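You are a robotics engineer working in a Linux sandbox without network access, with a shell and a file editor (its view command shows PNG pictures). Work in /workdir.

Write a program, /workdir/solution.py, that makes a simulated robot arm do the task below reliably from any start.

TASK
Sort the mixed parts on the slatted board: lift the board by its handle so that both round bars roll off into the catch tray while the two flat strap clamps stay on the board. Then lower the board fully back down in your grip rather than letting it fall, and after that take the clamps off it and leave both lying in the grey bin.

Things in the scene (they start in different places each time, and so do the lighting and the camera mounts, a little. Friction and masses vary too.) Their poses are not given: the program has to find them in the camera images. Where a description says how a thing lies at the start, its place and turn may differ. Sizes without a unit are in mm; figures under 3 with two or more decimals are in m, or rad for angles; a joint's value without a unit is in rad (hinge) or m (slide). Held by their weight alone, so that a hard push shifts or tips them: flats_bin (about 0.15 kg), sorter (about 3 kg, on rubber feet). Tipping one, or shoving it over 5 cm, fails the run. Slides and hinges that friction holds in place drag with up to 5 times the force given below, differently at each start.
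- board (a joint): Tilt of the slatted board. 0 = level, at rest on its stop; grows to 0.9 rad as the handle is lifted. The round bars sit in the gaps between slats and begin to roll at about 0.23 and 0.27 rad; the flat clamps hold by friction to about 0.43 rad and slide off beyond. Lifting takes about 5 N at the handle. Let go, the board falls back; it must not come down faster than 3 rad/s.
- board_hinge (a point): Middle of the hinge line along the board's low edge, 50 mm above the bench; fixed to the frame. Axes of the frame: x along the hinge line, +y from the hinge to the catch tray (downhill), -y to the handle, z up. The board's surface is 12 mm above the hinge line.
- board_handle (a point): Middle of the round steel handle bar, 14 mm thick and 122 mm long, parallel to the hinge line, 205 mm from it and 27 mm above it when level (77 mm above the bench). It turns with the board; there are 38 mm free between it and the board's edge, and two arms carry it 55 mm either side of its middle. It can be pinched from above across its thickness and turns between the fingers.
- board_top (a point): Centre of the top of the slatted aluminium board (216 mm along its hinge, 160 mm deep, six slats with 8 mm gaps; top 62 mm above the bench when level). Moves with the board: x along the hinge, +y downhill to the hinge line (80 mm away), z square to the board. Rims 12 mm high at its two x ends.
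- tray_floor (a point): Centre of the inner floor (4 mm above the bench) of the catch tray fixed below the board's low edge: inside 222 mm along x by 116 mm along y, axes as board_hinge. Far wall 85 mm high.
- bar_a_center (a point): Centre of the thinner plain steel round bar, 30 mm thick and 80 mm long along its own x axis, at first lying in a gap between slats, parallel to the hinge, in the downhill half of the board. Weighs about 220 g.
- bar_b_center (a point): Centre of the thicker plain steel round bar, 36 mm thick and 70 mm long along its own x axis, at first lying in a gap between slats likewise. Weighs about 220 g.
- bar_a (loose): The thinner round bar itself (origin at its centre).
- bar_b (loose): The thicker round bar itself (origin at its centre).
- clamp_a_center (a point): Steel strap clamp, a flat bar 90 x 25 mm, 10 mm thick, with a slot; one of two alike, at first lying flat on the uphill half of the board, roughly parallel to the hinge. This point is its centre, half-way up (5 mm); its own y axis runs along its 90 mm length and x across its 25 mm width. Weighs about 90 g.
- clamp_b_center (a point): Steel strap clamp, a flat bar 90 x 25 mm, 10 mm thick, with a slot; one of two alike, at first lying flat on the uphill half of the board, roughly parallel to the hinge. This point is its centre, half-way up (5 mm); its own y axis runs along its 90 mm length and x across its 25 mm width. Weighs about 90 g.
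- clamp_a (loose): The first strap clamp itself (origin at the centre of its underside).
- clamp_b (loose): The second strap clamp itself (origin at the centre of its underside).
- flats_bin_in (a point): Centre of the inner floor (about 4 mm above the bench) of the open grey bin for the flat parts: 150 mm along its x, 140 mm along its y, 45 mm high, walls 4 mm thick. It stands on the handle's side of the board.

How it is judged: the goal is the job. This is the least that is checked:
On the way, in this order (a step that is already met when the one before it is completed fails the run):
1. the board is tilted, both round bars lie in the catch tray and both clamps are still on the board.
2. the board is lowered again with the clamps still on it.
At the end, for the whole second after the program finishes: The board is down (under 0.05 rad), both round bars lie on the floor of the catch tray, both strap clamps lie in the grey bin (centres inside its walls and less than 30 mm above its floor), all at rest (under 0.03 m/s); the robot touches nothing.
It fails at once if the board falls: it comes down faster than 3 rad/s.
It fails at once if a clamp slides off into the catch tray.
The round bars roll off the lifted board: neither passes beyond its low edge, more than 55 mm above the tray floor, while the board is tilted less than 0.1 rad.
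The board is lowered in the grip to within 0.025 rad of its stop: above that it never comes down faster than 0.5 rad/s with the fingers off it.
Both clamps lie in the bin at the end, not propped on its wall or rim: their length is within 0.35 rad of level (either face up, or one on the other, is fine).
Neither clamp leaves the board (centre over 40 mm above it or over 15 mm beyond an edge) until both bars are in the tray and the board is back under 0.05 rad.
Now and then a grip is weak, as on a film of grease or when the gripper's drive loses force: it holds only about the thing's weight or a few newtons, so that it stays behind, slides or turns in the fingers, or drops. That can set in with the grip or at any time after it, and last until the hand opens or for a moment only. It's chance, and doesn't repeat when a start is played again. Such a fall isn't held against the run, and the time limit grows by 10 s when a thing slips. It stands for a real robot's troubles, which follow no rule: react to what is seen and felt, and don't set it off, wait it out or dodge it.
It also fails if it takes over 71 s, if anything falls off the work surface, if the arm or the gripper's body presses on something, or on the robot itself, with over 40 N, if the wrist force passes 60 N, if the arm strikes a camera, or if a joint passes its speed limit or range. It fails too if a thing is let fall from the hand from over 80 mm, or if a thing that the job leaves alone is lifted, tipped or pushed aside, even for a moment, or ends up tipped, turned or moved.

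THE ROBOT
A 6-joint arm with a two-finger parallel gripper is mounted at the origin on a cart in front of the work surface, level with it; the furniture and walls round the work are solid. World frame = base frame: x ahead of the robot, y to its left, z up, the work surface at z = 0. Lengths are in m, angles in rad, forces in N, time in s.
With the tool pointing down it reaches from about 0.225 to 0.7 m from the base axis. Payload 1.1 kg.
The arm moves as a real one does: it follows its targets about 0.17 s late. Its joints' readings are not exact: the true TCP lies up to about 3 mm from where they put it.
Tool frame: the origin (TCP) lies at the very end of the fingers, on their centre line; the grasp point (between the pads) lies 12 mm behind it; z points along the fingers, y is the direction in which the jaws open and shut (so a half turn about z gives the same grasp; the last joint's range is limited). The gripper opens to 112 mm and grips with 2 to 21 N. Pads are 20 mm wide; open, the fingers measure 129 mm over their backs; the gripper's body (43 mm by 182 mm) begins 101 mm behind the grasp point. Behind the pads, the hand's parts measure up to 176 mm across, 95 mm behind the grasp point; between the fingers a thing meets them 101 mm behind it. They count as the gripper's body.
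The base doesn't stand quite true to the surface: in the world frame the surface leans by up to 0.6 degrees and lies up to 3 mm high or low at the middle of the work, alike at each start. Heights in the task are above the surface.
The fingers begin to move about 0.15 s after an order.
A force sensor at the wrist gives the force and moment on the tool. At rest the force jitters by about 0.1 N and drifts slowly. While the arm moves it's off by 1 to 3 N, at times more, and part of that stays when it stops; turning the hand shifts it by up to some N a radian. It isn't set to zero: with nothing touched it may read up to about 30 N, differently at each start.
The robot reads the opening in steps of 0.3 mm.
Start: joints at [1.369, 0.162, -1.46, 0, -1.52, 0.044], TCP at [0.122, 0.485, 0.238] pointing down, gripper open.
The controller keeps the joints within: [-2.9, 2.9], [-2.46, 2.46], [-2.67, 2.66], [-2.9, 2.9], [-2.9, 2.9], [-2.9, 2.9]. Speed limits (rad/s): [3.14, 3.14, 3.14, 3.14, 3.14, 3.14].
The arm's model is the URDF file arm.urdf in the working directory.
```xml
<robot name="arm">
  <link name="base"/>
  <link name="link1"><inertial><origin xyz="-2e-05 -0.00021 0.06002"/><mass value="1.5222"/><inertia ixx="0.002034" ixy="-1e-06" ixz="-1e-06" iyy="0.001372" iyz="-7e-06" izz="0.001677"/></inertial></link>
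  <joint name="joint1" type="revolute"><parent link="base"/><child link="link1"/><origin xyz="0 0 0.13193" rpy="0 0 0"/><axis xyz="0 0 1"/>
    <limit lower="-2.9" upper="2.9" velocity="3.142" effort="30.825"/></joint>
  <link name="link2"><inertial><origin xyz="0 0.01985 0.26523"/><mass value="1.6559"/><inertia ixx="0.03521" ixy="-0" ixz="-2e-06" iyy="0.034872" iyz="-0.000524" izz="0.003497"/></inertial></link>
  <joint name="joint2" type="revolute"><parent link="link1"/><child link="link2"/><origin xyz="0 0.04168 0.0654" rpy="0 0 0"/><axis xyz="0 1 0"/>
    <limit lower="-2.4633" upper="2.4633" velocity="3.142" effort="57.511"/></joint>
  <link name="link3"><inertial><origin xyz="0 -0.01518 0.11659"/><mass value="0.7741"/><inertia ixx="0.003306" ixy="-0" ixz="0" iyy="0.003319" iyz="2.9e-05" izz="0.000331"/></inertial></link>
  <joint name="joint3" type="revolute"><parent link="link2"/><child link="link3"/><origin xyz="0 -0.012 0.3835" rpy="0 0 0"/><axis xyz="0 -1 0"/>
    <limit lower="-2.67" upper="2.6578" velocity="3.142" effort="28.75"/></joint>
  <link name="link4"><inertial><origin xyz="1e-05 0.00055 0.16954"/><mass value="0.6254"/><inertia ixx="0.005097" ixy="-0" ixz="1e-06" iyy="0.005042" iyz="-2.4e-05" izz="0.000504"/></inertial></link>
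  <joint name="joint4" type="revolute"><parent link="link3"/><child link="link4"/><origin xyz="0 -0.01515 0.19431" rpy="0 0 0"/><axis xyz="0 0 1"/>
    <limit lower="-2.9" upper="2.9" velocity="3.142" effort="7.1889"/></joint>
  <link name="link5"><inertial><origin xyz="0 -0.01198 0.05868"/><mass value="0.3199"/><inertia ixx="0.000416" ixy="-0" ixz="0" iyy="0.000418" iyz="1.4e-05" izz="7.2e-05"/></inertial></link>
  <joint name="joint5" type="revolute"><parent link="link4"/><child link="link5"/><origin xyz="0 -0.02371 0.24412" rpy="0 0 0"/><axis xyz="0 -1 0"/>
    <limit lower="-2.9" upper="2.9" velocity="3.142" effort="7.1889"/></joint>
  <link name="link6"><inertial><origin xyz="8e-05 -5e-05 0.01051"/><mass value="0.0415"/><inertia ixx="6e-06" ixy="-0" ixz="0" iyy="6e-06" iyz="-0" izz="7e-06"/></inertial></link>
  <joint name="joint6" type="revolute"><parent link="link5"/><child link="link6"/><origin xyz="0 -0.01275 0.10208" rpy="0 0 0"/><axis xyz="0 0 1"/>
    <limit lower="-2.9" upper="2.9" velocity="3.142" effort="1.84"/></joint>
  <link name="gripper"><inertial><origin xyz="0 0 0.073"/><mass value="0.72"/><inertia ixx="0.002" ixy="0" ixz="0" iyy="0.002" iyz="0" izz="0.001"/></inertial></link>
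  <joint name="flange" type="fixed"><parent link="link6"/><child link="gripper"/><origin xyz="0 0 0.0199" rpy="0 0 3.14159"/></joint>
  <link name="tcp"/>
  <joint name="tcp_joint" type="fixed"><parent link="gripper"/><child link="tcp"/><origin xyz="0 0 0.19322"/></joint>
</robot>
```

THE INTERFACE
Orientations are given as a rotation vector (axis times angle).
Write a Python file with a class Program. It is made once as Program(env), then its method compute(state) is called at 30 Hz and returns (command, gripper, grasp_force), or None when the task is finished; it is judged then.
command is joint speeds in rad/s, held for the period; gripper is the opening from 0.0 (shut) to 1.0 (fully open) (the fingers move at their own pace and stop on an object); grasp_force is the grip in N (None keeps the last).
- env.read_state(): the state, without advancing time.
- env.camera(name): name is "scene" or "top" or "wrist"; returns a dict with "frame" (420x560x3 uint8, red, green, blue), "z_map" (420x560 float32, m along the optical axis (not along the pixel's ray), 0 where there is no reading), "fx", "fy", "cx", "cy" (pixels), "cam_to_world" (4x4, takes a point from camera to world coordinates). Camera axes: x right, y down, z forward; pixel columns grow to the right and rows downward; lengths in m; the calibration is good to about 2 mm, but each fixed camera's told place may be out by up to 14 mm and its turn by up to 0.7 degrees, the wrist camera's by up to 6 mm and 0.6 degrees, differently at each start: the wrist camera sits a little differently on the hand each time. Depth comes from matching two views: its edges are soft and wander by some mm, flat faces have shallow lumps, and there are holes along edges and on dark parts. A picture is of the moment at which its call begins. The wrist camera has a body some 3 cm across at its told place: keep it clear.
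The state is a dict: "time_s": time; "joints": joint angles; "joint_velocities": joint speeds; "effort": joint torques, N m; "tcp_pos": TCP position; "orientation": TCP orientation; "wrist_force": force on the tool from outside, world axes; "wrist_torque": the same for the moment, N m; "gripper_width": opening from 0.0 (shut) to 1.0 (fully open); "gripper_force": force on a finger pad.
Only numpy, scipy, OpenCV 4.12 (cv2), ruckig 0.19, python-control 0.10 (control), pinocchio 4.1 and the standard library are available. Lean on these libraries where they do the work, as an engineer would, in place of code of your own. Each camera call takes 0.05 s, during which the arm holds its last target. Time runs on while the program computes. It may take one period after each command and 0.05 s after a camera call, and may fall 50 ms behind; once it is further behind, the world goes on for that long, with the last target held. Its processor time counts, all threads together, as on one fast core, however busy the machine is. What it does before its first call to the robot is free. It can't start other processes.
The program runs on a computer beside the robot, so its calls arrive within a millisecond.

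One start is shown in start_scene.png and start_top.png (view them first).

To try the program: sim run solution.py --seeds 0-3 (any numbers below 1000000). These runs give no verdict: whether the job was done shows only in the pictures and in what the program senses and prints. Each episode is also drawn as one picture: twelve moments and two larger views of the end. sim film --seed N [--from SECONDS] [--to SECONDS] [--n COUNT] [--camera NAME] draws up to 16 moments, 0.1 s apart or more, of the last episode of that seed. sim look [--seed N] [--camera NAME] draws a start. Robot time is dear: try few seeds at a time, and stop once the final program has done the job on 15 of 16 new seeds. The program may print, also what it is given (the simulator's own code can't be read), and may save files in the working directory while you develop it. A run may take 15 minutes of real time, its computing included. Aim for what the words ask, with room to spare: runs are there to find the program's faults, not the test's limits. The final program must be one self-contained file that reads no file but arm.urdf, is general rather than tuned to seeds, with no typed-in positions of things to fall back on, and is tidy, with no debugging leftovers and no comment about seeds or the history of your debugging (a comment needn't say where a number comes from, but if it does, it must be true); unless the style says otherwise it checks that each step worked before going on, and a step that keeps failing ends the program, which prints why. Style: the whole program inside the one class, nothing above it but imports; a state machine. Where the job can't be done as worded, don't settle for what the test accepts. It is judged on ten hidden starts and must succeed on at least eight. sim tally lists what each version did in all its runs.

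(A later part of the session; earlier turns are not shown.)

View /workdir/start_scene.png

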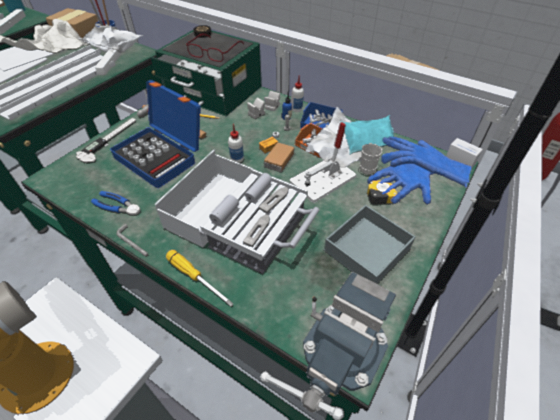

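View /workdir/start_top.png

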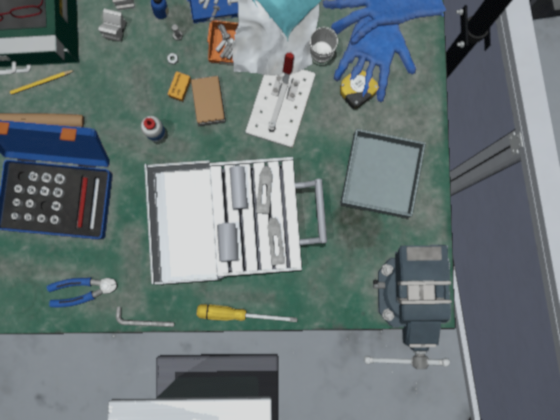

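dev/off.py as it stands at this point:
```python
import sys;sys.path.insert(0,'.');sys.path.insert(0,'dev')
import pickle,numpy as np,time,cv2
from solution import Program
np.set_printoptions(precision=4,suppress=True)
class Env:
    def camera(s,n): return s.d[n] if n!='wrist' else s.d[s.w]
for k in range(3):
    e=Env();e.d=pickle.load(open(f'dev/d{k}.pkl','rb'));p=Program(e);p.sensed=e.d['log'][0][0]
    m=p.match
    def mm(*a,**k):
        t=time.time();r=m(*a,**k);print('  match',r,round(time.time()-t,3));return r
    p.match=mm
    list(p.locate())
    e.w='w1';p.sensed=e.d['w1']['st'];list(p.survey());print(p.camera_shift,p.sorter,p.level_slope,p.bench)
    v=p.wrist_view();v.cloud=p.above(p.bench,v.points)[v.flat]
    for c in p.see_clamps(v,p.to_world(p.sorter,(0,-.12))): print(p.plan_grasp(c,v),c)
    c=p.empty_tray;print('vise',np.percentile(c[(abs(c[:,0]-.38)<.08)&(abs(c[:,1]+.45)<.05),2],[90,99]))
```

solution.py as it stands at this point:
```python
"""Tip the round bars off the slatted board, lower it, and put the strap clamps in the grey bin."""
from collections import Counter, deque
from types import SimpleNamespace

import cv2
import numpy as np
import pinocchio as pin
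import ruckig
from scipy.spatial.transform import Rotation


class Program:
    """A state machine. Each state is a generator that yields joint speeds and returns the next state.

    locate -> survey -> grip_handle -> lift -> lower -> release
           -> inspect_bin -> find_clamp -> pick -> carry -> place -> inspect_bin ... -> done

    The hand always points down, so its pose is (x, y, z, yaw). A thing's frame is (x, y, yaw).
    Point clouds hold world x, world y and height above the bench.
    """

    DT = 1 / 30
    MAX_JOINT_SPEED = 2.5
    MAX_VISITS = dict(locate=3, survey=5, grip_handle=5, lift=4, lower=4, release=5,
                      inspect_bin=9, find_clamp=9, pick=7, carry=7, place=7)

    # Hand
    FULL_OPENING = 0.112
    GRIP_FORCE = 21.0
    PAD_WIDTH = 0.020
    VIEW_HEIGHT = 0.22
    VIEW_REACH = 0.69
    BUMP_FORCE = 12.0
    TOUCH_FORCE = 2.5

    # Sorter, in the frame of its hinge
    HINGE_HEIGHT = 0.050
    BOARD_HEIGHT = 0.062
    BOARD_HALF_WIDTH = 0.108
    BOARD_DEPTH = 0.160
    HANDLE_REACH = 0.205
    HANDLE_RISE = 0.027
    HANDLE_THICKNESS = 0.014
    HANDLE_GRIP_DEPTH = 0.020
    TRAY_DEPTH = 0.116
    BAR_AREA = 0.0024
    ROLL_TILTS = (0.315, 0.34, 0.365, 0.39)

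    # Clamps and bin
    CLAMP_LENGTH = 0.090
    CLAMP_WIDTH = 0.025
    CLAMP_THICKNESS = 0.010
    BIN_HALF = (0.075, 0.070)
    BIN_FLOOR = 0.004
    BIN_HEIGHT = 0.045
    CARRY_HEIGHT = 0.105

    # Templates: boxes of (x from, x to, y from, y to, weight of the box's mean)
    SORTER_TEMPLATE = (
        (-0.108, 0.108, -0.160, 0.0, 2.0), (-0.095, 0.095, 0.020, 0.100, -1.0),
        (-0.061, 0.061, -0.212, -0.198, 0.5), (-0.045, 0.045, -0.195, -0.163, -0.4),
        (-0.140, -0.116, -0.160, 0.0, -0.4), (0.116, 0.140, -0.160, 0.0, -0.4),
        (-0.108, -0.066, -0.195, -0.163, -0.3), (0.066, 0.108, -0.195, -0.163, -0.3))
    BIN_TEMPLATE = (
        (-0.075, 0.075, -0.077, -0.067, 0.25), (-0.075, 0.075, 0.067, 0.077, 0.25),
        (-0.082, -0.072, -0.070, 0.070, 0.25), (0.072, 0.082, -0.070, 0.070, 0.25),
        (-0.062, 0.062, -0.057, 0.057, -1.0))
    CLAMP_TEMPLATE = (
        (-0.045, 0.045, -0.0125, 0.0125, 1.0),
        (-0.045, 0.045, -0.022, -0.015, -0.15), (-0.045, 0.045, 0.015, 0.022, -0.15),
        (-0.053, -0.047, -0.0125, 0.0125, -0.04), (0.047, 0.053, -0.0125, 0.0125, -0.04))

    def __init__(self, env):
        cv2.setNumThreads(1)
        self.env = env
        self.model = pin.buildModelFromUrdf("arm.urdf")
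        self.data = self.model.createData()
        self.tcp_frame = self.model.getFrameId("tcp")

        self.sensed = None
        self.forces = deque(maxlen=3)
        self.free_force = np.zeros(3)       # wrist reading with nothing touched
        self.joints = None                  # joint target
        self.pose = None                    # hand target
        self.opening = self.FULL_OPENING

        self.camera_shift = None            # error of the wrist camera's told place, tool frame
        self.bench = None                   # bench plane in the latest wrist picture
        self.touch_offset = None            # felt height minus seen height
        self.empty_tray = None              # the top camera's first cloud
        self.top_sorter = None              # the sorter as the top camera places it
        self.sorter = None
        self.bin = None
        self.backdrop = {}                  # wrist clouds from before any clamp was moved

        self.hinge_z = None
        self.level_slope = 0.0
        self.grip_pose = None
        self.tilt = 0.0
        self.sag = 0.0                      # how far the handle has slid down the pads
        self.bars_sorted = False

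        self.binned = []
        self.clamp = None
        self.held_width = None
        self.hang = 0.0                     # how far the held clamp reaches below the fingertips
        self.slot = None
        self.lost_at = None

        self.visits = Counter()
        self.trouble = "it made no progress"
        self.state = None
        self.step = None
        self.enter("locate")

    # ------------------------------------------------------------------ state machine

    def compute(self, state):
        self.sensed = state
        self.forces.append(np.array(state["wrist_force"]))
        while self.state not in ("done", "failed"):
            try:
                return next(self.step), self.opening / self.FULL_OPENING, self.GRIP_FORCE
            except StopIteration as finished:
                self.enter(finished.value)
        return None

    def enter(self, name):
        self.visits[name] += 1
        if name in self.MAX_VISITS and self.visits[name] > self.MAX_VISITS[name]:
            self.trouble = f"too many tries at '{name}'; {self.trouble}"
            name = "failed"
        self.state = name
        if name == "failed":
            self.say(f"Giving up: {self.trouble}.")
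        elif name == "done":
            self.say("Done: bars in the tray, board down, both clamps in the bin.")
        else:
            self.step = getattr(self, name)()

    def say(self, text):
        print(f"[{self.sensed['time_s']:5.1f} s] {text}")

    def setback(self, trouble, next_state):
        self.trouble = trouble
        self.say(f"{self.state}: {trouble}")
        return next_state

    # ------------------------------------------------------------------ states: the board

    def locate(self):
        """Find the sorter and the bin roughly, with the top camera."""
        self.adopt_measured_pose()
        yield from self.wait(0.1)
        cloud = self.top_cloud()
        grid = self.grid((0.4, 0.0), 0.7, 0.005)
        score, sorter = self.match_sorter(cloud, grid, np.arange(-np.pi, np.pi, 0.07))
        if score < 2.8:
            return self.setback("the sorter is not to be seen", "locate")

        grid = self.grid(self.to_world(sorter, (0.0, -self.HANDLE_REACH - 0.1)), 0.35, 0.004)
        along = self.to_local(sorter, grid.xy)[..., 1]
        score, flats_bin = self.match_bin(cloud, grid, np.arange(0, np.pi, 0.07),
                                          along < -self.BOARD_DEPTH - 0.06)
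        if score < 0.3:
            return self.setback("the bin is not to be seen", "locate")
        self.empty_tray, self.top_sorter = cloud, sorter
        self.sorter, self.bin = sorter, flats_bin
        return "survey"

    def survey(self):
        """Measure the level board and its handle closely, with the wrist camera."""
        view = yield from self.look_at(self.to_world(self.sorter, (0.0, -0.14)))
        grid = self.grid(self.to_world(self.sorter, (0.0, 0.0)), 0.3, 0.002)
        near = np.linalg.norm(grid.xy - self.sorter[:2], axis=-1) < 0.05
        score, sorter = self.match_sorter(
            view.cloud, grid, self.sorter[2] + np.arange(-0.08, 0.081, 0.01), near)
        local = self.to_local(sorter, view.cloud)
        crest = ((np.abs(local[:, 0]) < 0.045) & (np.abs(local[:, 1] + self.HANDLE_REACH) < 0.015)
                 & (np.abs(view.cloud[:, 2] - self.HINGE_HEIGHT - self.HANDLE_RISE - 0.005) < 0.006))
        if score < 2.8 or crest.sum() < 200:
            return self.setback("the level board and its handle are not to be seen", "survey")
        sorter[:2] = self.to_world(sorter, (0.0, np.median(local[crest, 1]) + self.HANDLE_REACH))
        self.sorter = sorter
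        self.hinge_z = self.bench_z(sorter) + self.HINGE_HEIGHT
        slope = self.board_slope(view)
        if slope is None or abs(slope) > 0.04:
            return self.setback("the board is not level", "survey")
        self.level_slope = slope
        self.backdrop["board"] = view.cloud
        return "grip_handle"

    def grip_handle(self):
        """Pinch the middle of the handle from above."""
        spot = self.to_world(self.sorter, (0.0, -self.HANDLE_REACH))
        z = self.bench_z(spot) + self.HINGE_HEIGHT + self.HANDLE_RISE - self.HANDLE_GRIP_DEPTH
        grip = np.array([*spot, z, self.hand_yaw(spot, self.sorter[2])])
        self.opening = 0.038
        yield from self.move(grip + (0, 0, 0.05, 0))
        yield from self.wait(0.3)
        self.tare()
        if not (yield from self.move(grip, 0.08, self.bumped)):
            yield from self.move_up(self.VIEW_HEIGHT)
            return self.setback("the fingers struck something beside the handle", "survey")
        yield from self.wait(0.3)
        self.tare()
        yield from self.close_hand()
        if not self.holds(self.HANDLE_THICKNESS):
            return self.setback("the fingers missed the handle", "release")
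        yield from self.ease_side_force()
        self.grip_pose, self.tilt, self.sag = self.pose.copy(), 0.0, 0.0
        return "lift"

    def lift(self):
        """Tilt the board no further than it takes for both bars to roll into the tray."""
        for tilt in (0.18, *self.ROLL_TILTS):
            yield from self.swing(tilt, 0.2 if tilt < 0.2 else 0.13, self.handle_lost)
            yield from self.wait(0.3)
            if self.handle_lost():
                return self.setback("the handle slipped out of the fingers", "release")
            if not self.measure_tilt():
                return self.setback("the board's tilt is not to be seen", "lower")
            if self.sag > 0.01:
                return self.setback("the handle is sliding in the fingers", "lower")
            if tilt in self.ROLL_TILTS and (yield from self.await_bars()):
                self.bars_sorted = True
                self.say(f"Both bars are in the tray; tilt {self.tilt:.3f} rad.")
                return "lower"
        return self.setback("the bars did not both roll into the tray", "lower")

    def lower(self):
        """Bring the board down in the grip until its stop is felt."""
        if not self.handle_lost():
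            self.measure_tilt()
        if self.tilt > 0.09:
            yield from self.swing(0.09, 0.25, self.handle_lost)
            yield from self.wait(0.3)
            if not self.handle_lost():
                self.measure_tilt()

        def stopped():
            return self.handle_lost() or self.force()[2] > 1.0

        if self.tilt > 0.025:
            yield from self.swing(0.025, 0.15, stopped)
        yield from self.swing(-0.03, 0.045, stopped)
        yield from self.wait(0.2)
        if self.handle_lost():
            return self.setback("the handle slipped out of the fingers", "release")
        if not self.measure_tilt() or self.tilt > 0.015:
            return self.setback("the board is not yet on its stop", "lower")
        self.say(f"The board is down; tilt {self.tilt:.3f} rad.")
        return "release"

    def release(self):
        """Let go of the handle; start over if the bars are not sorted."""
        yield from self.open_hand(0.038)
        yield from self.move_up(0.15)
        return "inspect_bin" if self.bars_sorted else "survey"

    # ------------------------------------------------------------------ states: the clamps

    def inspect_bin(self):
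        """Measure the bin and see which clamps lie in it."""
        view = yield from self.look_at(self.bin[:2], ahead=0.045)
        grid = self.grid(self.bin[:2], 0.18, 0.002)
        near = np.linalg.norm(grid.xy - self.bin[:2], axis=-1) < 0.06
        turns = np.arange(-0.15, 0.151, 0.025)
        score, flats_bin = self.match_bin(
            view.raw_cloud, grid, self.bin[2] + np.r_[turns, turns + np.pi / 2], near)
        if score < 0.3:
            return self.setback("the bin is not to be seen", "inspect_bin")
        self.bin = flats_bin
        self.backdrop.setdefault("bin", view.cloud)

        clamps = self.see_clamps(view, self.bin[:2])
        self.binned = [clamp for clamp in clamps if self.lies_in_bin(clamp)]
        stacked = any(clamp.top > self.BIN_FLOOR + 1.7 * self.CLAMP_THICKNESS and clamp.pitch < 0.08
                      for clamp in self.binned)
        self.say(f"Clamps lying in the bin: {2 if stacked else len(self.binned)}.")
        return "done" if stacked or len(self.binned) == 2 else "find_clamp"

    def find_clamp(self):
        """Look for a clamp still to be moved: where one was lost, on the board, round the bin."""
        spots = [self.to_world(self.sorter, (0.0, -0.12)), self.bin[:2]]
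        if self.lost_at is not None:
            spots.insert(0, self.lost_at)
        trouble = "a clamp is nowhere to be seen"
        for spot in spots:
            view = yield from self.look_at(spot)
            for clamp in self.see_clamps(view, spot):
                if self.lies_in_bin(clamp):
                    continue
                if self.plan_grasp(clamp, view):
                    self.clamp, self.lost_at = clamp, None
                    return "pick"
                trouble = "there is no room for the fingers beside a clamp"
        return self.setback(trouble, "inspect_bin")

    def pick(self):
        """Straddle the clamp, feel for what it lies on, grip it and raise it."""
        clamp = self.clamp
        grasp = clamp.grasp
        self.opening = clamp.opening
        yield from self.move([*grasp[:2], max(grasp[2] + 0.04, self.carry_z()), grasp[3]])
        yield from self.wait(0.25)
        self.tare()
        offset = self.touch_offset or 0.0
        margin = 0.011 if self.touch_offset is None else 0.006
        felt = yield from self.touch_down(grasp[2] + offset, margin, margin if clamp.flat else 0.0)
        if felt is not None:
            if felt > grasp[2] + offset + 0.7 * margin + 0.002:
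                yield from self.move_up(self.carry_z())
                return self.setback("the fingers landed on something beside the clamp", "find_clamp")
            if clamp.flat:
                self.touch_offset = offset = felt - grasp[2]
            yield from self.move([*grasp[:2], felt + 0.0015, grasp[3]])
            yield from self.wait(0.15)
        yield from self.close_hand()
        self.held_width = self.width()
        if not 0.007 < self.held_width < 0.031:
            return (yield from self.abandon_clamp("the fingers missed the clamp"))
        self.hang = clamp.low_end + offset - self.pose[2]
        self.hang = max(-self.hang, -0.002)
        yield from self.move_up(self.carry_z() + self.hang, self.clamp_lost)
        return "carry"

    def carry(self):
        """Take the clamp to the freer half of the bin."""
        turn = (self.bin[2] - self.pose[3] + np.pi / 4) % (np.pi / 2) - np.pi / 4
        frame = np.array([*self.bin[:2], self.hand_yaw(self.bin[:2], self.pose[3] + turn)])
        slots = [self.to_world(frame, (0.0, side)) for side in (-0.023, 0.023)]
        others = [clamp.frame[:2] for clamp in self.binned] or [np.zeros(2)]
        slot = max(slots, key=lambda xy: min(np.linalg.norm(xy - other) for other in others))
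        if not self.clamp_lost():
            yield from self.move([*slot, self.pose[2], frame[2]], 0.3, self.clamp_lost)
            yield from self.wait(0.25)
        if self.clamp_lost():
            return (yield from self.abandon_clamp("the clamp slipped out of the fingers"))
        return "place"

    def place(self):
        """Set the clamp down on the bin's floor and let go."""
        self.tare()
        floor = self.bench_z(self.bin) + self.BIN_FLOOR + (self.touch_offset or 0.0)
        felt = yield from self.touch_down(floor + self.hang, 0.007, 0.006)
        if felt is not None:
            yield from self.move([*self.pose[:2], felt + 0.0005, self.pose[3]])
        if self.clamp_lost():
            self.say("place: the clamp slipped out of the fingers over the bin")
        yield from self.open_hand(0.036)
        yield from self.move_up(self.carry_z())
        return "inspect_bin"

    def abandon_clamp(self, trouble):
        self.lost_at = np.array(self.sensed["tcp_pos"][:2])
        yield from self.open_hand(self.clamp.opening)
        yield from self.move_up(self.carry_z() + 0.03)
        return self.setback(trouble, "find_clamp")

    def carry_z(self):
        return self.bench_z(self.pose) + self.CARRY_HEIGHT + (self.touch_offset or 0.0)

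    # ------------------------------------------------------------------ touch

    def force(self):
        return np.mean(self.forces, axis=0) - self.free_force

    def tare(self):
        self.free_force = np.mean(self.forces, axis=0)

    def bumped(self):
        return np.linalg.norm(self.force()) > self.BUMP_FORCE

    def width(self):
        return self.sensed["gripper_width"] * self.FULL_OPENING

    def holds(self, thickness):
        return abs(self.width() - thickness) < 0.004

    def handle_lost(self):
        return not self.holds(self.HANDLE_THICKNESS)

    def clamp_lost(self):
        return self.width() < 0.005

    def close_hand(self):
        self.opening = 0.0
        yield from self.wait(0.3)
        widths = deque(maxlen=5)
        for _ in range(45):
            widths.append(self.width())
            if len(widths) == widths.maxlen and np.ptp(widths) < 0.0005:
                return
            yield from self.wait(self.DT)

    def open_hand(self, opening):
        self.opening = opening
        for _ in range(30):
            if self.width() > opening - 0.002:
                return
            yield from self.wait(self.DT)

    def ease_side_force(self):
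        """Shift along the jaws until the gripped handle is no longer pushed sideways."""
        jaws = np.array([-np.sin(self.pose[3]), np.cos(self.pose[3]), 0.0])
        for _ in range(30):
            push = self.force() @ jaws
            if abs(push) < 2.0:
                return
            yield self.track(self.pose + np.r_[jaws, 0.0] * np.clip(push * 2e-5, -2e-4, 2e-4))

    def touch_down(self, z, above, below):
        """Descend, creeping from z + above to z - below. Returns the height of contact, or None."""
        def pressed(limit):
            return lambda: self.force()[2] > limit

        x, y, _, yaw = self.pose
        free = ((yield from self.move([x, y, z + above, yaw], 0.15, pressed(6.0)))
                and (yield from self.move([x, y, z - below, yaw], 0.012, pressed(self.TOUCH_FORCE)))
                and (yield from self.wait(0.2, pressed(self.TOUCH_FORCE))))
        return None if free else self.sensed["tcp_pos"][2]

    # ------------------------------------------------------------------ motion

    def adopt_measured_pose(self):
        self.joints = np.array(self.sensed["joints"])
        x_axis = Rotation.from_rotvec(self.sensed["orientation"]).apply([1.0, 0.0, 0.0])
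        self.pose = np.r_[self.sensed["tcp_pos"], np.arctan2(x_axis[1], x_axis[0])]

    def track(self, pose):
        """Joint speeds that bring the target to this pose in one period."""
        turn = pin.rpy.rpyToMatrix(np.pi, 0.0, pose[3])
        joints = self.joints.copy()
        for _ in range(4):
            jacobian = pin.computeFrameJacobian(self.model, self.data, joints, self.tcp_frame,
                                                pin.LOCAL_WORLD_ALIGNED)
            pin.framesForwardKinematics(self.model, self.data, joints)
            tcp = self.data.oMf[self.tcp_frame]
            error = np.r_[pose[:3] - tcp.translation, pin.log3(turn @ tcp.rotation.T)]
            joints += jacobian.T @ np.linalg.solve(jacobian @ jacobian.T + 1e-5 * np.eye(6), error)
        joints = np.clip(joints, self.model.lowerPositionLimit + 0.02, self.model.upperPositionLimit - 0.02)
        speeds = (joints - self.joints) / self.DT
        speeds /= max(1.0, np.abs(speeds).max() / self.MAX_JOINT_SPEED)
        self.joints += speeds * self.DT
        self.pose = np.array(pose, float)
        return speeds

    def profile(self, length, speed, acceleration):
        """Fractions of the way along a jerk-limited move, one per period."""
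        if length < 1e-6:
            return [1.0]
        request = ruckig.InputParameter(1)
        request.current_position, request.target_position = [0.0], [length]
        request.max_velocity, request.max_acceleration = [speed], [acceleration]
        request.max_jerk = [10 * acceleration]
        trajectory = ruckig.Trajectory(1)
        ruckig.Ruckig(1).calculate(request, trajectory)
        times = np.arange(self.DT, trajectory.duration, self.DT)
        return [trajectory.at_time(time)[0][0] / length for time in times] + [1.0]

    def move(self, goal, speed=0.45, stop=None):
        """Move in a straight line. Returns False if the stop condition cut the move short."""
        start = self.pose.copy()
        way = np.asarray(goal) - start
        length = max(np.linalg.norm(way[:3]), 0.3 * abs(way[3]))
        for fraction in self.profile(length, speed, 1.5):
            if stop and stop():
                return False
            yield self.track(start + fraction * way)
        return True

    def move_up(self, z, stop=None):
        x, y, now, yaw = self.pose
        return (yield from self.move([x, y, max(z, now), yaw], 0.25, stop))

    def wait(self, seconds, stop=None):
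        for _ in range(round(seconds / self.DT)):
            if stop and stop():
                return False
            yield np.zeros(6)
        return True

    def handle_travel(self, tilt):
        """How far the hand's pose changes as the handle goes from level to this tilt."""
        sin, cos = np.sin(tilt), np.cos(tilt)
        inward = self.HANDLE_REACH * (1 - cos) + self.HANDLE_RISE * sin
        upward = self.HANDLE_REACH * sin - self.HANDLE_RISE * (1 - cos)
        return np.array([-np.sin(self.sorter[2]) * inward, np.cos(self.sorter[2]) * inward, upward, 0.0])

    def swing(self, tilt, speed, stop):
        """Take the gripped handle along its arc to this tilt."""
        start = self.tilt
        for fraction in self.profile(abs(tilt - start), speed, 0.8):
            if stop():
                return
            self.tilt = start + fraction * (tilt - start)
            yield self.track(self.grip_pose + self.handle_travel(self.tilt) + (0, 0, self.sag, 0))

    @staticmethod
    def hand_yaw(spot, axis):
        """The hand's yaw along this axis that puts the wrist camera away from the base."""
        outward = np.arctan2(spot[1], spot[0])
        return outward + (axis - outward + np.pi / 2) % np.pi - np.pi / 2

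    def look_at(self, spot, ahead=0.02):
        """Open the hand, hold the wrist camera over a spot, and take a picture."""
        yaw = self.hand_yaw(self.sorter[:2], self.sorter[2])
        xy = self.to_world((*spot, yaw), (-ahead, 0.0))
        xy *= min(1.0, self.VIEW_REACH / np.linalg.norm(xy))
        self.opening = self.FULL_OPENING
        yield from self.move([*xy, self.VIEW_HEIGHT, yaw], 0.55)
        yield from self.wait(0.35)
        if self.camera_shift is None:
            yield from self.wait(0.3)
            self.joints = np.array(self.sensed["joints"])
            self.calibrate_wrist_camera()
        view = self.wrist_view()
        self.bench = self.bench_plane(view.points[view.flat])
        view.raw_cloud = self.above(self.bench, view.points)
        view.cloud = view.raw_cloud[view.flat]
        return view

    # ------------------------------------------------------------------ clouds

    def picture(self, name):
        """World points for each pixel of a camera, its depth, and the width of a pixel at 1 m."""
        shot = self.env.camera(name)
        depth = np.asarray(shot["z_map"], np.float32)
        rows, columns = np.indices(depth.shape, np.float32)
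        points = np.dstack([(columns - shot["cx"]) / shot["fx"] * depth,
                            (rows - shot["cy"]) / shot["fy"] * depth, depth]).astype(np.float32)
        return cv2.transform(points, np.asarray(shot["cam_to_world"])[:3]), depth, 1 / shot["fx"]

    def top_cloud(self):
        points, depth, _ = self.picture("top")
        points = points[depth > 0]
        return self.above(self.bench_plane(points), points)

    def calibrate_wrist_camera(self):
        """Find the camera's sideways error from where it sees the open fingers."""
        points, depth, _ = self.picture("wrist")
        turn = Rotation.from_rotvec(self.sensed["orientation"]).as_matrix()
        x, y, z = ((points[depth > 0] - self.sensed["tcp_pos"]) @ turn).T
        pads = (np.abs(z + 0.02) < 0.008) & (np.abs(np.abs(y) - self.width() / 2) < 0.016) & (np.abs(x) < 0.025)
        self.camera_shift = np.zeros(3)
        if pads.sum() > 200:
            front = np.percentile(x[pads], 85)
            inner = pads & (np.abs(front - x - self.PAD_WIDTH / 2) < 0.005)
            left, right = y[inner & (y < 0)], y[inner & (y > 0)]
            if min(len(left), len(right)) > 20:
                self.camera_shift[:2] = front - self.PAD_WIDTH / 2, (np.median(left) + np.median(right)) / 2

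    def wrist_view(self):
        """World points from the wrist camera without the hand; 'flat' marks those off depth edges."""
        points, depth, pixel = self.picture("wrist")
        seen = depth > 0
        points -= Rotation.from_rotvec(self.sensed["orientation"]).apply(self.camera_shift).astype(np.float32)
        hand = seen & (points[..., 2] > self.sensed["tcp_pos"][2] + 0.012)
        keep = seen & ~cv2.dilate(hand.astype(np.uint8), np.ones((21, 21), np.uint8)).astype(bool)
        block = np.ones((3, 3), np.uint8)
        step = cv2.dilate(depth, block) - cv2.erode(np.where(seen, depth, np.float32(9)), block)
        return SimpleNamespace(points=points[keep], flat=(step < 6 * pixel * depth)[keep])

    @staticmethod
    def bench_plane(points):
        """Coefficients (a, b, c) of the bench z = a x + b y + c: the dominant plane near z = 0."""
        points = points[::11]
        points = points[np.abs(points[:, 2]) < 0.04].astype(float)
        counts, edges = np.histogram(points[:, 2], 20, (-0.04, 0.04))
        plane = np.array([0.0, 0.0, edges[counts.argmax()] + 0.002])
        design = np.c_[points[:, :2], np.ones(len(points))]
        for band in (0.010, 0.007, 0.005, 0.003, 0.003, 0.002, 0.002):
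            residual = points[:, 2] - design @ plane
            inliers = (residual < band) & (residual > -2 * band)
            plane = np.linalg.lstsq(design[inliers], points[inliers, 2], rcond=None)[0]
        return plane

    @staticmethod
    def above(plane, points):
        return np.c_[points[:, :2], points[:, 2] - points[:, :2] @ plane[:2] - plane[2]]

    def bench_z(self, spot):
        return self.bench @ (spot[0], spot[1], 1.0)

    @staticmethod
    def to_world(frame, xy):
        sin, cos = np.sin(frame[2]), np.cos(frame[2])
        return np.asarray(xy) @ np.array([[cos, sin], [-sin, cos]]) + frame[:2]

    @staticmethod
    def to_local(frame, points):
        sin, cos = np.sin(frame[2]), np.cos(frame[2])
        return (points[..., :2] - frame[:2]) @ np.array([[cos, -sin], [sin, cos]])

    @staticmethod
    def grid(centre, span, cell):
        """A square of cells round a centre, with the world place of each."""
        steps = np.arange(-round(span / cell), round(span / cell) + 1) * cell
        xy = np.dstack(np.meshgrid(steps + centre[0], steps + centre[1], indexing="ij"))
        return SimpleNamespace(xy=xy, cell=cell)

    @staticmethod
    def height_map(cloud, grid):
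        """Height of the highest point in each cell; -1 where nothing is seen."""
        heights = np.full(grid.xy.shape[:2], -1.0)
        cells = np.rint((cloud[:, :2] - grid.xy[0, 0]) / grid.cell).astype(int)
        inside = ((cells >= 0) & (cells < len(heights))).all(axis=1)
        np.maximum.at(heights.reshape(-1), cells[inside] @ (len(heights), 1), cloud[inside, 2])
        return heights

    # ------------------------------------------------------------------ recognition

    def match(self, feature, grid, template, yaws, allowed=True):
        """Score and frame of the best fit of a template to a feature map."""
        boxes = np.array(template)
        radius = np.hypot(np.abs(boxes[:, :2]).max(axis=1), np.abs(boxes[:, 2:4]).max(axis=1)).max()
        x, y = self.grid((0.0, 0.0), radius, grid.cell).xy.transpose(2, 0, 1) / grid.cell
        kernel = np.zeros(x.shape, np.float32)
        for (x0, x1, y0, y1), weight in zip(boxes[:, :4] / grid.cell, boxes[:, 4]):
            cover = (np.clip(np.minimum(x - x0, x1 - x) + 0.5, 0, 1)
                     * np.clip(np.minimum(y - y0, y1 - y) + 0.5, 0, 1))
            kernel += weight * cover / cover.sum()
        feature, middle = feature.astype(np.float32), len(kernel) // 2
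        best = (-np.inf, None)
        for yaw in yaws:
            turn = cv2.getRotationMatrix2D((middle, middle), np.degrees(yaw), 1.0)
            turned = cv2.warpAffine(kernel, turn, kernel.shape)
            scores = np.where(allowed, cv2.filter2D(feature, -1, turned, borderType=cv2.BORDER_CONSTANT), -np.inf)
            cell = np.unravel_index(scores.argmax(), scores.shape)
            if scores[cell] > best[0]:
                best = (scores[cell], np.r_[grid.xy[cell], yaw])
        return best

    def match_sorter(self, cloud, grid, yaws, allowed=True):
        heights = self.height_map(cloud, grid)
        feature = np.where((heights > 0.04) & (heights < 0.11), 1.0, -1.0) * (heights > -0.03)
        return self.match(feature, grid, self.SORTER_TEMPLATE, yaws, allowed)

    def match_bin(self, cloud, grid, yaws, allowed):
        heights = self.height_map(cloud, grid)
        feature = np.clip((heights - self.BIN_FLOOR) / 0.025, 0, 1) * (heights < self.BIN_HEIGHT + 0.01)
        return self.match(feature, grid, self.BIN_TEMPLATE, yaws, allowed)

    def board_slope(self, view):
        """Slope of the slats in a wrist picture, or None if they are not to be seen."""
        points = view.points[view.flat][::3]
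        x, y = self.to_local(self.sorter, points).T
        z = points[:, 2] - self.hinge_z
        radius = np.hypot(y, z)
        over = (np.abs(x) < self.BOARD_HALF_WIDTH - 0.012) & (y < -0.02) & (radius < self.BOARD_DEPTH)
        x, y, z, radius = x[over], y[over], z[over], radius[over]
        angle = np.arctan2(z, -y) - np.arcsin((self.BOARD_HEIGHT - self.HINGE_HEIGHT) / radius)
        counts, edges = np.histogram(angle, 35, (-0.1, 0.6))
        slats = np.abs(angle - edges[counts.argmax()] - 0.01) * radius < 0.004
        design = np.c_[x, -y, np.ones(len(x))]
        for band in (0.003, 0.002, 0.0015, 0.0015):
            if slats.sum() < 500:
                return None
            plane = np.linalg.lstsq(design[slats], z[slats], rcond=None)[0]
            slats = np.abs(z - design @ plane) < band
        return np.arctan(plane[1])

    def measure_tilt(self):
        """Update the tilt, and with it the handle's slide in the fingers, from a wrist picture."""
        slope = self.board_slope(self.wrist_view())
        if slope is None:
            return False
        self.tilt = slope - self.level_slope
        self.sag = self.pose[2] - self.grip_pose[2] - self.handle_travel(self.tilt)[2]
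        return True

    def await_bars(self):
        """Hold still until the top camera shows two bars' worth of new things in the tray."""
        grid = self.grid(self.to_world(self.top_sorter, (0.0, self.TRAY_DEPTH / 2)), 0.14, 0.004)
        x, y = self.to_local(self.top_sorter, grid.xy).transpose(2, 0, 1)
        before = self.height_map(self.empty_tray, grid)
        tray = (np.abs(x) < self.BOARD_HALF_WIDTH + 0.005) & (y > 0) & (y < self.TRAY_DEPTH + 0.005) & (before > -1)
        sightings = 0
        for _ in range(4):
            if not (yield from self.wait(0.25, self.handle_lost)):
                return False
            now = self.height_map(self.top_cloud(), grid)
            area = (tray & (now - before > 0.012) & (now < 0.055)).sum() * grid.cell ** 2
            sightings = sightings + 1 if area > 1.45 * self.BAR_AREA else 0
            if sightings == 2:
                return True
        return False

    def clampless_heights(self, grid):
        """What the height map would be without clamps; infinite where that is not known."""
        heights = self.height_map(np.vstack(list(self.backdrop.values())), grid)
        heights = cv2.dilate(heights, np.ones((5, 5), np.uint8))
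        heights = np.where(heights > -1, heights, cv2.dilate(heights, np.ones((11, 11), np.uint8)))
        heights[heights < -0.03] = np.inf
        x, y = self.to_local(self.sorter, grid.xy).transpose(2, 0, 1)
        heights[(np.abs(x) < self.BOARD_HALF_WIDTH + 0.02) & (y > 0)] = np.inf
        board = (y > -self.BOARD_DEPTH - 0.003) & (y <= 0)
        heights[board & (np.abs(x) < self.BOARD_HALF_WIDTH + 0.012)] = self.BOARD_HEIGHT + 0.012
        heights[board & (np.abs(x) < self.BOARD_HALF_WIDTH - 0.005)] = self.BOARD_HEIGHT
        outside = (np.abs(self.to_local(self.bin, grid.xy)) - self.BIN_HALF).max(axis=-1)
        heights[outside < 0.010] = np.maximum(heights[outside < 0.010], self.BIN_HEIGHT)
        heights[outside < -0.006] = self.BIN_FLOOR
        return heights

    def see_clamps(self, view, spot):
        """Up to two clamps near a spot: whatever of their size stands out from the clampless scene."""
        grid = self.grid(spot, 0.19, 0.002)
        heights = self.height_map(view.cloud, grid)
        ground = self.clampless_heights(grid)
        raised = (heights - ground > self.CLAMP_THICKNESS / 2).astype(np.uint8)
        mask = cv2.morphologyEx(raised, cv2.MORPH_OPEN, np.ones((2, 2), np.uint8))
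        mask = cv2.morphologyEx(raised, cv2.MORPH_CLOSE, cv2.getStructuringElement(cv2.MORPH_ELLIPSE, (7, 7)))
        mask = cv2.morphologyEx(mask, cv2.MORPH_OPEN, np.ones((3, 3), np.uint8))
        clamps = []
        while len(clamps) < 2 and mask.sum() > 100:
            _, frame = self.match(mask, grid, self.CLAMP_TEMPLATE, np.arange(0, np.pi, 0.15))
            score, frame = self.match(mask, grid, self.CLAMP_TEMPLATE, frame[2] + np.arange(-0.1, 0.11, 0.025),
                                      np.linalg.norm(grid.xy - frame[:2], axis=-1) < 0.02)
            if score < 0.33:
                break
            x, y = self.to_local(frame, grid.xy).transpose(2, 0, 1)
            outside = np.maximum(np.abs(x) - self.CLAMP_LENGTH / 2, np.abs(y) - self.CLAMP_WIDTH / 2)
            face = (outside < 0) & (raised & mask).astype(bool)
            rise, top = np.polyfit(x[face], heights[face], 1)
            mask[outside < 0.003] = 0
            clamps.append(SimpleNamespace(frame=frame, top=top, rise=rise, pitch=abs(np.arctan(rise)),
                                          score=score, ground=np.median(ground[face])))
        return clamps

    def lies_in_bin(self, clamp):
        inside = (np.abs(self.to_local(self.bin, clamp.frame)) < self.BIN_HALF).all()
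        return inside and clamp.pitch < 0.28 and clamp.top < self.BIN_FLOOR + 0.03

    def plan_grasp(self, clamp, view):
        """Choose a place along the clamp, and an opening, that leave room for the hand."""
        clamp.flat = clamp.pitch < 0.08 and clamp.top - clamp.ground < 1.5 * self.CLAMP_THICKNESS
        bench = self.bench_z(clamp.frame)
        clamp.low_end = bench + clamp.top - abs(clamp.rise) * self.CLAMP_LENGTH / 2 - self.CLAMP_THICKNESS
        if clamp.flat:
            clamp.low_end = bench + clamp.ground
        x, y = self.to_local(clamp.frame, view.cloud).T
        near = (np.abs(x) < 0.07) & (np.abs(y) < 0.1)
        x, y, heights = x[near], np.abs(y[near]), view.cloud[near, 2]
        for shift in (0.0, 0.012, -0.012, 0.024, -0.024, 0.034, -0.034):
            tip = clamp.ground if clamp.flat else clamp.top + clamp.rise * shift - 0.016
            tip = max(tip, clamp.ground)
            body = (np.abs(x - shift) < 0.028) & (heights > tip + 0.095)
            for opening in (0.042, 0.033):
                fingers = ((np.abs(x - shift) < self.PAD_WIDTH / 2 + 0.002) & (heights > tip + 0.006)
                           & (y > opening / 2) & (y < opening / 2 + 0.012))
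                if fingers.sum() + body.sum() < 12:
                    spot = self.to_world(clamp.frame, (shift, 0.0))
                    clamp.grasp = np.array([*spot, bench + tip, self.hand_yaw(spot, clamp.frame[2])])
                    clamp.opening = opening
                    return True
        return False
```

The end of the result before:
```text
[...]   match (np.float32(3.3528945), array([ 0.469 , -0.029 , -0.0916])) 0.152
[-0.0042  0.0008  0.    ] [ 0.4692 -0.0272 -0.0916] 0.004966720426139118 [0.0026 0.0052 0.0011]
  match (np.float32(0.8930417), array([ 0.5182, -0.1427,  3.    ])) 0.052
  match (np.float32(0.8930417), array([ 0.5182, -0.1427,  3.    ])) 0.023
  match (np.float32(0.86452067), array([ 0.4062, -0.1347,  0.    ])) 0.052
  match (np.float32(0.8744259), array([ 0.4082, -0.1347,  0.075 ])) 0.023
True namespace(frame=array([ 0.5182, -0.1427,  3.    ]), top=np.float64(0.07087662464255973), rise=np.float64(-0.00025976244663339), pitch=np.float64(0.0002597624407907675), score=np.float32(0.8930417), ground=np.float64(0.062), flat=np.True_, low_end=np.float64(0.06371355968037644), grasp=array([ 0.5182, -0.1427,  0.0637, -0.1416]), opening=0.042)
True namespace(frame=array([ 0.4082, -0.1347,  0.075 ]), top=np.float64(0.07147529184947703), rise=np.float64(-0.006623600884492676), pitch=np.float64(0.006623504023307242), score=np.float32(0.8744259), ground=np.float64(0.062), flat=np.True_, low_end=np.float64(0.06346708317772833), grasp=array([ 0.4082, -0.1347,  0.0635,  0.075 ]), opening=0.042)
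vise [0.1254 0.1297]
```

```bash
cd /workdir; cat > dev/b.py <<'E'
import sys;sys.path.insert(0,'.');sys.path.insert(0,'dev')
import pickle,numpy as np,time,cv2
from solution import Program
class Env:
    def camera(s,n): return s.d[n]
out=[]
for k in range(3):
    e=Env();e.d=pickle.load(open(f'dev/d{k}.pkl','rb'));p=Program(e);p.sensed=e.d['log'][0][0]
    c=p.top_cloud();g=p.grid((.5,-.3),.35,.004);h=p.height_map(c,g)
    from scipy import ndimage as N
    base=cv2.blur(cv2.morphologyEx(cv2.blur(h.clip(-.01),(3,3)),cv2.MORPH_OPEN,np.ones((11,11))),(3,3))
    f=np.clip((h-base)/.015,0,1)*(h<.055)
    r=p.match(f,g,p.BIN_TEMPLATE,np.arange(0,np.pi,.07));print(r,p.match(f,g,p.BIN_TEMPLATE,np.arange(0,np.pi,.07),np.linalg.norm(g.xy-r[1][:2],axis=-1)>.03))
    out.append(np.vstack([((h+.01)/.05).clip(0,1),f]))
cv2.imwrite('m.png',cv2.resize((np.hstack(out)*255).astype('u1'),None,fx=2.5,fy=2.5,interpolation=0))
E
python3 dev/b.py
```

View /workdir/m.png

```text
(np.float32(0.49469447), array([ 0.604, -0.364,  0.28 ])) (np.float32(0.35955498), array([ 0.744, -0.28 ,  2.66 ]))
(np.float32(0.6932598), array([ 0.568, -0.4  ,  0.14 ])) (np.float32(0.3302392), array([ 0.424, -0.428,  1.75 ]))
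(np.float32(0.6377242), array([ 0.592, -0.38 ,  3.01 ])) (np.float32(0.39460927), array([ 0.744, -0.26 ,  2.59 ]))
```

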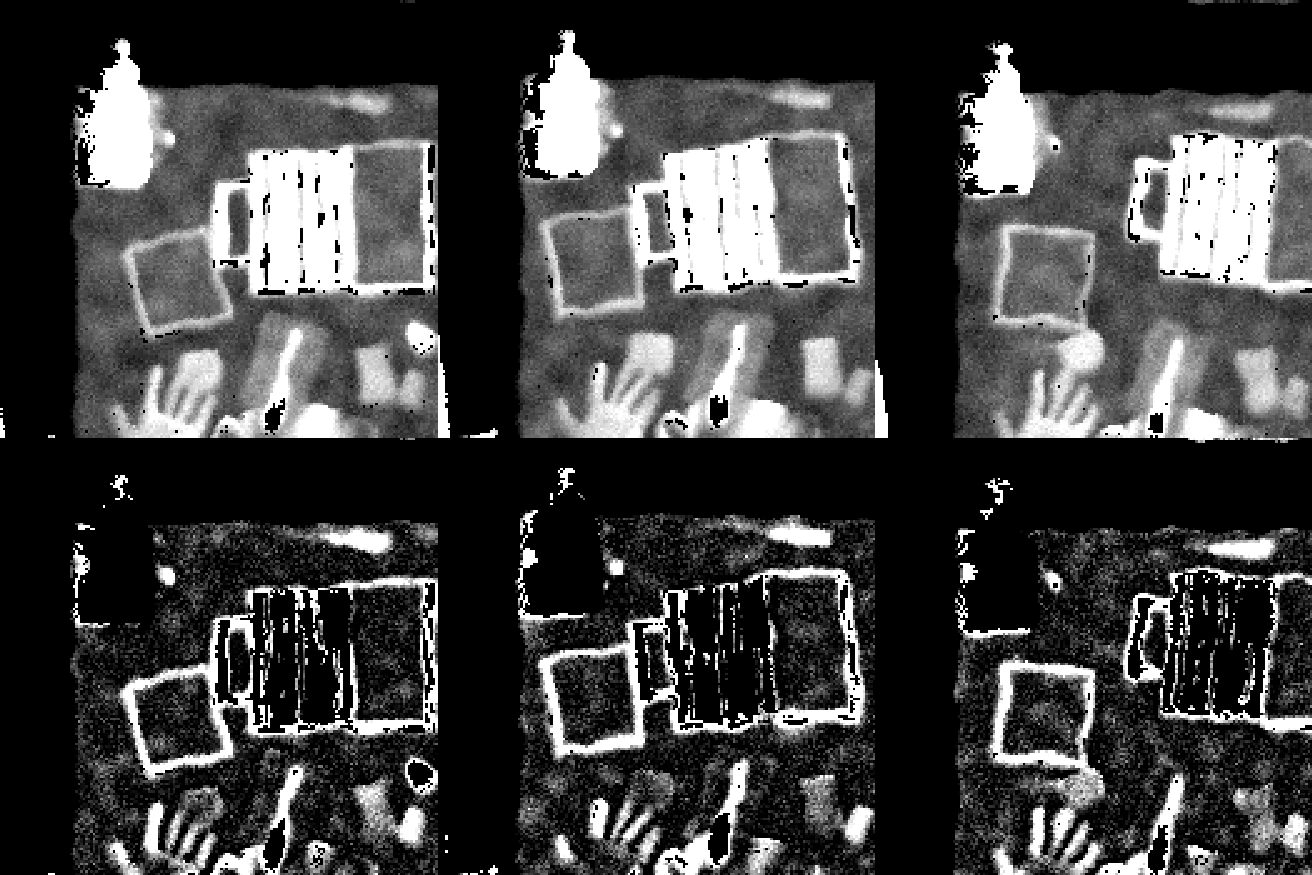

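```bash
cd /workdir; python3 - <<'E'
s=open('solution.py').read()
s=s.replace('''        (-0.075, 0.075, -0.077, -0.067, 0.25), (-0.075, 0.075, 0.067, 0.077, 0.25),
        (-0.082, -0.072, -0.070, 0.070, 0.25), (0.072, 0.082, -0.070, 0.070, 0.25),
        (-0.062, 0.062, -0.057, 0.057, -1.0))''','''        (-0.075, 0.075, -0.072, -0.064, 0.25), (-0.075, 0.075, 0.064, 0.072, 0.25),
        (-0.077, -0.069, -0.070, 0.070, 0.25), (0.069, 0.077, -0.070, 0.070, 0.25),
        (-0.062, 0.062, -0.057, 0.057, -0.6))''')
s=s.replace('''        along = self.to_local(sorter, grid.xy)[..., 1]
        score, flats_bin = self.match_bin(cloud, grid, np.arange(0, np.pi, 0.07),
                                          along < -self.BOARD_DEPTH - 0.06)
''','''        handle_side = self.to_local(sorter, grid.xy)[..., 1] < -self.BOARD_DEPTH - 0.06
        uneven = (np.abs(self.height_map(cloud, grid) - self.BIN_FLOOR) > 0.012).astype(np.float32)
        clear_floor = cv2.blur(uneven, (21, 21)) < 0.15
        score, flats_bin = self.match_bin(cloud, grid, np.arange(0, np.pi, 0.07), handle_side & clear_floor)
''')
s=s.replace('''        heights = self.height_map(cloud, grid)
        feature = np.clip((heights - self.BIN_FLOOR) / 0.025, 0, 1) * (heights < self.BIN_HEIGHT + 0.01)
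        return self.match(feature, grid, self.BIN_TEMPLATE, yaws, allowed)''','''        """Fit the bin's walls, which show as thin ridges."""
        heights = np.clip(self.height_map(cloud, grid), 0.0, self.BIN_HEIGHT)
        size = 2 * round(0.02 / grid.cell) + 1
        base = cv2.morphologyEx(cv2.blur(heights, (3, 3)), cv2.MORPH_OPEN, np.ones((size, size), np.uint8))
        ridges = np.clip((heights - base) / 0.018, 0, 1)
        return self.match(ridges, grid, self.BIN_TEMPLATE, yaws, allowed)''')
s=s.replace('''        mask = cv2.morphologyEx(raised, cv2.MORPH_OPEN, np.ones((2, 2), np.uint8))
''','')
s=s.replace('''        self.hang = clamp.low_end + offset - self.pose[2]
        self.hang = max(-self.hang, -0.002)
''','''        self.hang = self.pose[2] - clamp.low_end - offset
''')
s=s.replace("self.held_width = self.width()\n        if not 0.007 < self.held_width < 0.031","if not 0.007 < self.width() < 0.031").replace("        self.held_width = None\n","")
s=s.replace("self.hang = 0.0                     # how far the held clamp reaches below the fingertips","self.hang = 0.0                     # how far the held clamp reaches below the fingertips").replace("        self.slot = None\n","")
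open('solution.py','w').write(s)
E
cat > dev/wrap.py <<'E'
import pickle, os, numpy as np, time
ns={}
exec(compile(open('solution.py').read(),'solution.py','exec'),ns)
Base=ns['Program']
np.set_printoptions(precision=4,suppress=True)
class Rec:
    def __init__(s,env,p): s.env=env;s.p=p;s.shots=[]
    def camera(s,n):
        c=s.env.camera(n); s.shots.append((n,s.p.state,s.p.sensed,c)); return c
class Program(Base):
    def __init__(s,env):
        super().__init__(Rec(env,s)); s.log=[]
    def enter(s,n):
        if s.sensed: print(f"   -> {n} {s.sensed['time_s']:.1f}",end='')
        super().enter(n)
    def match(s,f,g,t,*a):
        r=super().match(f,g,t,*a)
        if t is not s.CLAMP_TEMPLATE: print('  match',round(float(r[0]),2),r[1])
        return r
    def see_clamps(s,*a):
        r=super().see_clamps(*a)
        for c in r: print(f'  clamp {c.frame} top {c.top:.4f} pitch {c.pitch:.3f} score {c.score:.2f} ground {c.ground:.4f}')
        return r
    def measure_tilt(s):
        t=s.tilt;r=super().measure_tilt();print(f'  tilt {t:.3f}/{s.tilt:.3f} sag {s.sag*1e3:.1f}',end='');return r
    def touch_down(s,z,a,b):
        r=yield from super().touch_down(z,a,b);print('  touch',None if r is None else round((r-z)*1e3,1),'shift',s.camera_shift);return r
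    def compute(s,st):
        r=super().compute(st)
        s.log.append((st,s.state,s.pose.copy(),s.force(),s.opening))
        if r is None:
            os.makedirs('dev/r',exist_ok=True)
            pickle.dump((s.log,s.env.shots),open('dev/r/%d.pkl'%len(os.listdir('dev/r')),'wb'))
        return r
E
cat > dev/plot.py <<'E'
import pickle,sys,numpy as np,matplotlib;matplotlib.use('Agg');import matplotlib.pyplot as plt
L,S=pickle.load(open(f'dev/r/{sys.argv[1]}.pkl','rb'))
t=np.array([l[0]['time_s'] for l in L]);f,ax=plt.subplots(3,1,figsize=(20,11),sharex=True)
ax[0].plot(t,[l[0]['wrist_force']-L[0][0]['wrist_force'] for l in L]);ax[1].plot(t,[(l[0]['tcp_pos'][2],l[2][2]) for l in L]);ax[2].plot(t,[(l[0]['gripper_width']*112,l[0]['gripper_force']) for l in L]);ax[2].set_ylim(0,50)
for i in range(1,len(L)):
    if L[i][1]!=L[i-1][1]: [a.axvline(t[i],c='k',lw=.5) for a in ax]; ax[1].text(t[i],.2,L[i][1],rotation=90)
[a.grid() for a in ax];plt.tight_layout();plt.savefig('m2.png',dpi=90)
E
python3 dev/off.py | grep -A1 "float32(4"; sim run dev/wrap.py --seeds 3
```

```text
  match (np.float32(4.8156004), array([ 0.505 , -0.09  ,  0.0084])) 0.455
  match (np.float32(0.7223752), array([ 0.5996, -0.367 ,  0.21  ])) 0.105
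--
  match (np.float32(4.7722454), array([ 0.49  , -0.12  ,  0.0784])) 0.452
  match (np.float32(0.7887812), array([ 0.5659, -0.4001,  0.14  ])) 0.103
--
  match (np.float32(4.7199006), array([ 0.495 , -0.025 , -0.1316])) 0.453
  match (np.float32(0.76088166), array([ 0.591 , -0.3794,  3.01  ])) 0.106
seed 3: ran (38.43 s, 1.07 s of it while the program computed)
  peaks (forces smoothed over 0.04 s; joint_speed as a share of its limit): {'wrist_N': 7.74, 'joint_speed': 0.52}
  printed:
      match 4.84 [ 0.505  -0.09    0.0084]
      match 0.75 [ 0.5996 -0.367   0.21  ]
       -> survey 0.1  match 3.48 [ 0.507  -0.08   -0.0016]
       -> grip_handle 3.2   -> lift 6.0  tilt 0.180/0.154 sag 5.2  tilt 0.315/0.313 sag 5.5[ 10.1 s] Both bars are in the tray; tilt 0.313 rad.
       -> lower 10.1  tilt 0.313/0.332 sag 2.1  tilt 0.090/0.097 sag 0.6  tilt -0.017/0.001 sag -3.0[ 13.9 s] The board is down; tilt 0.001 rad.
       -> release 13.9   -> inspect_bin 15.0  match 0.87 [ 0.5996 -0.355   0.235 ]
      clamp [ 0.5516 -0.183   2.95  ] top 0.0730 pitch 0.003 score 0.91 ground 0.0620
    [ 16.1 s] Clamps lying in the bin: 0.
       -> find_clamp 16.1  clamp [ 0.4488 -0.1836 -0.05  ] top 0.0729 pitch 0.004 score 0.91 ground 0.0620
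      clamp [ 0.5568 -0.1836  2.95  ] top 0.0730 pitch 0.004 score 0.88 ground 0.0620
       -> pick 17.4  touch -2.2 shift [-0.     -0.0003  0.    ]
       -> carry 21.6   -> place 23.0  touch -1.2 shift [-0.     -0.0003  0.    ]
       -> inspect_bin 26.1  match 0.82 [ 0.5996 -0.355   0.235 ]
      clamp [ 0.5556 -0.183   2.975 ] top 0.0729 pitch 0.001 score 0.91 ground 0.0620
      clamp [ 0.6056 -0.377   0.2   ] top 0.0145 pitch 0.007 score 0.91 ground 0.0040
    [ 27.1 s] Clamps lying in the bin: 1.
       -> find_clamp 27.1  clamp [ 0.6068 -0.3736  0.15  ] top 0.0145 pitch 0.010 score 0.87 ground 0.0040
      clamp [ 0.5548 -0.1816  2.95  ] top 0.0730 pitch 0.001 score 0.87 ground 0.0620
       -> pick 28.4  touch 0.1 shift [-0.     -0.0003  0.    ]
       -> carry 32.1   -> place 33.2  touch 4.0 shift [-0.     -0.0003  0.    ]
       -> inspect_bin 35.9  match 0.77 [ 0.5996 -0.355   0.235 ]
      clamp [ 0.5936 -0.333   0.25  ] top 0.0143 pitch 0.007 score 0.91 ground 0.0040
      clamp [ 0.6036 -0.377   0.225 ] top 0.0144 pitch 0.005 score 0.91 ground 0.0040
    [ 36.9 s] Clamps lying in the bin: 2.
       -> done 36.9[ 36.9 s] Done: bars in the tray, board down, both clamps in the bin.
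seed 3 drawn, picture: /workdir/pics/film_5_3.png
1 run
```

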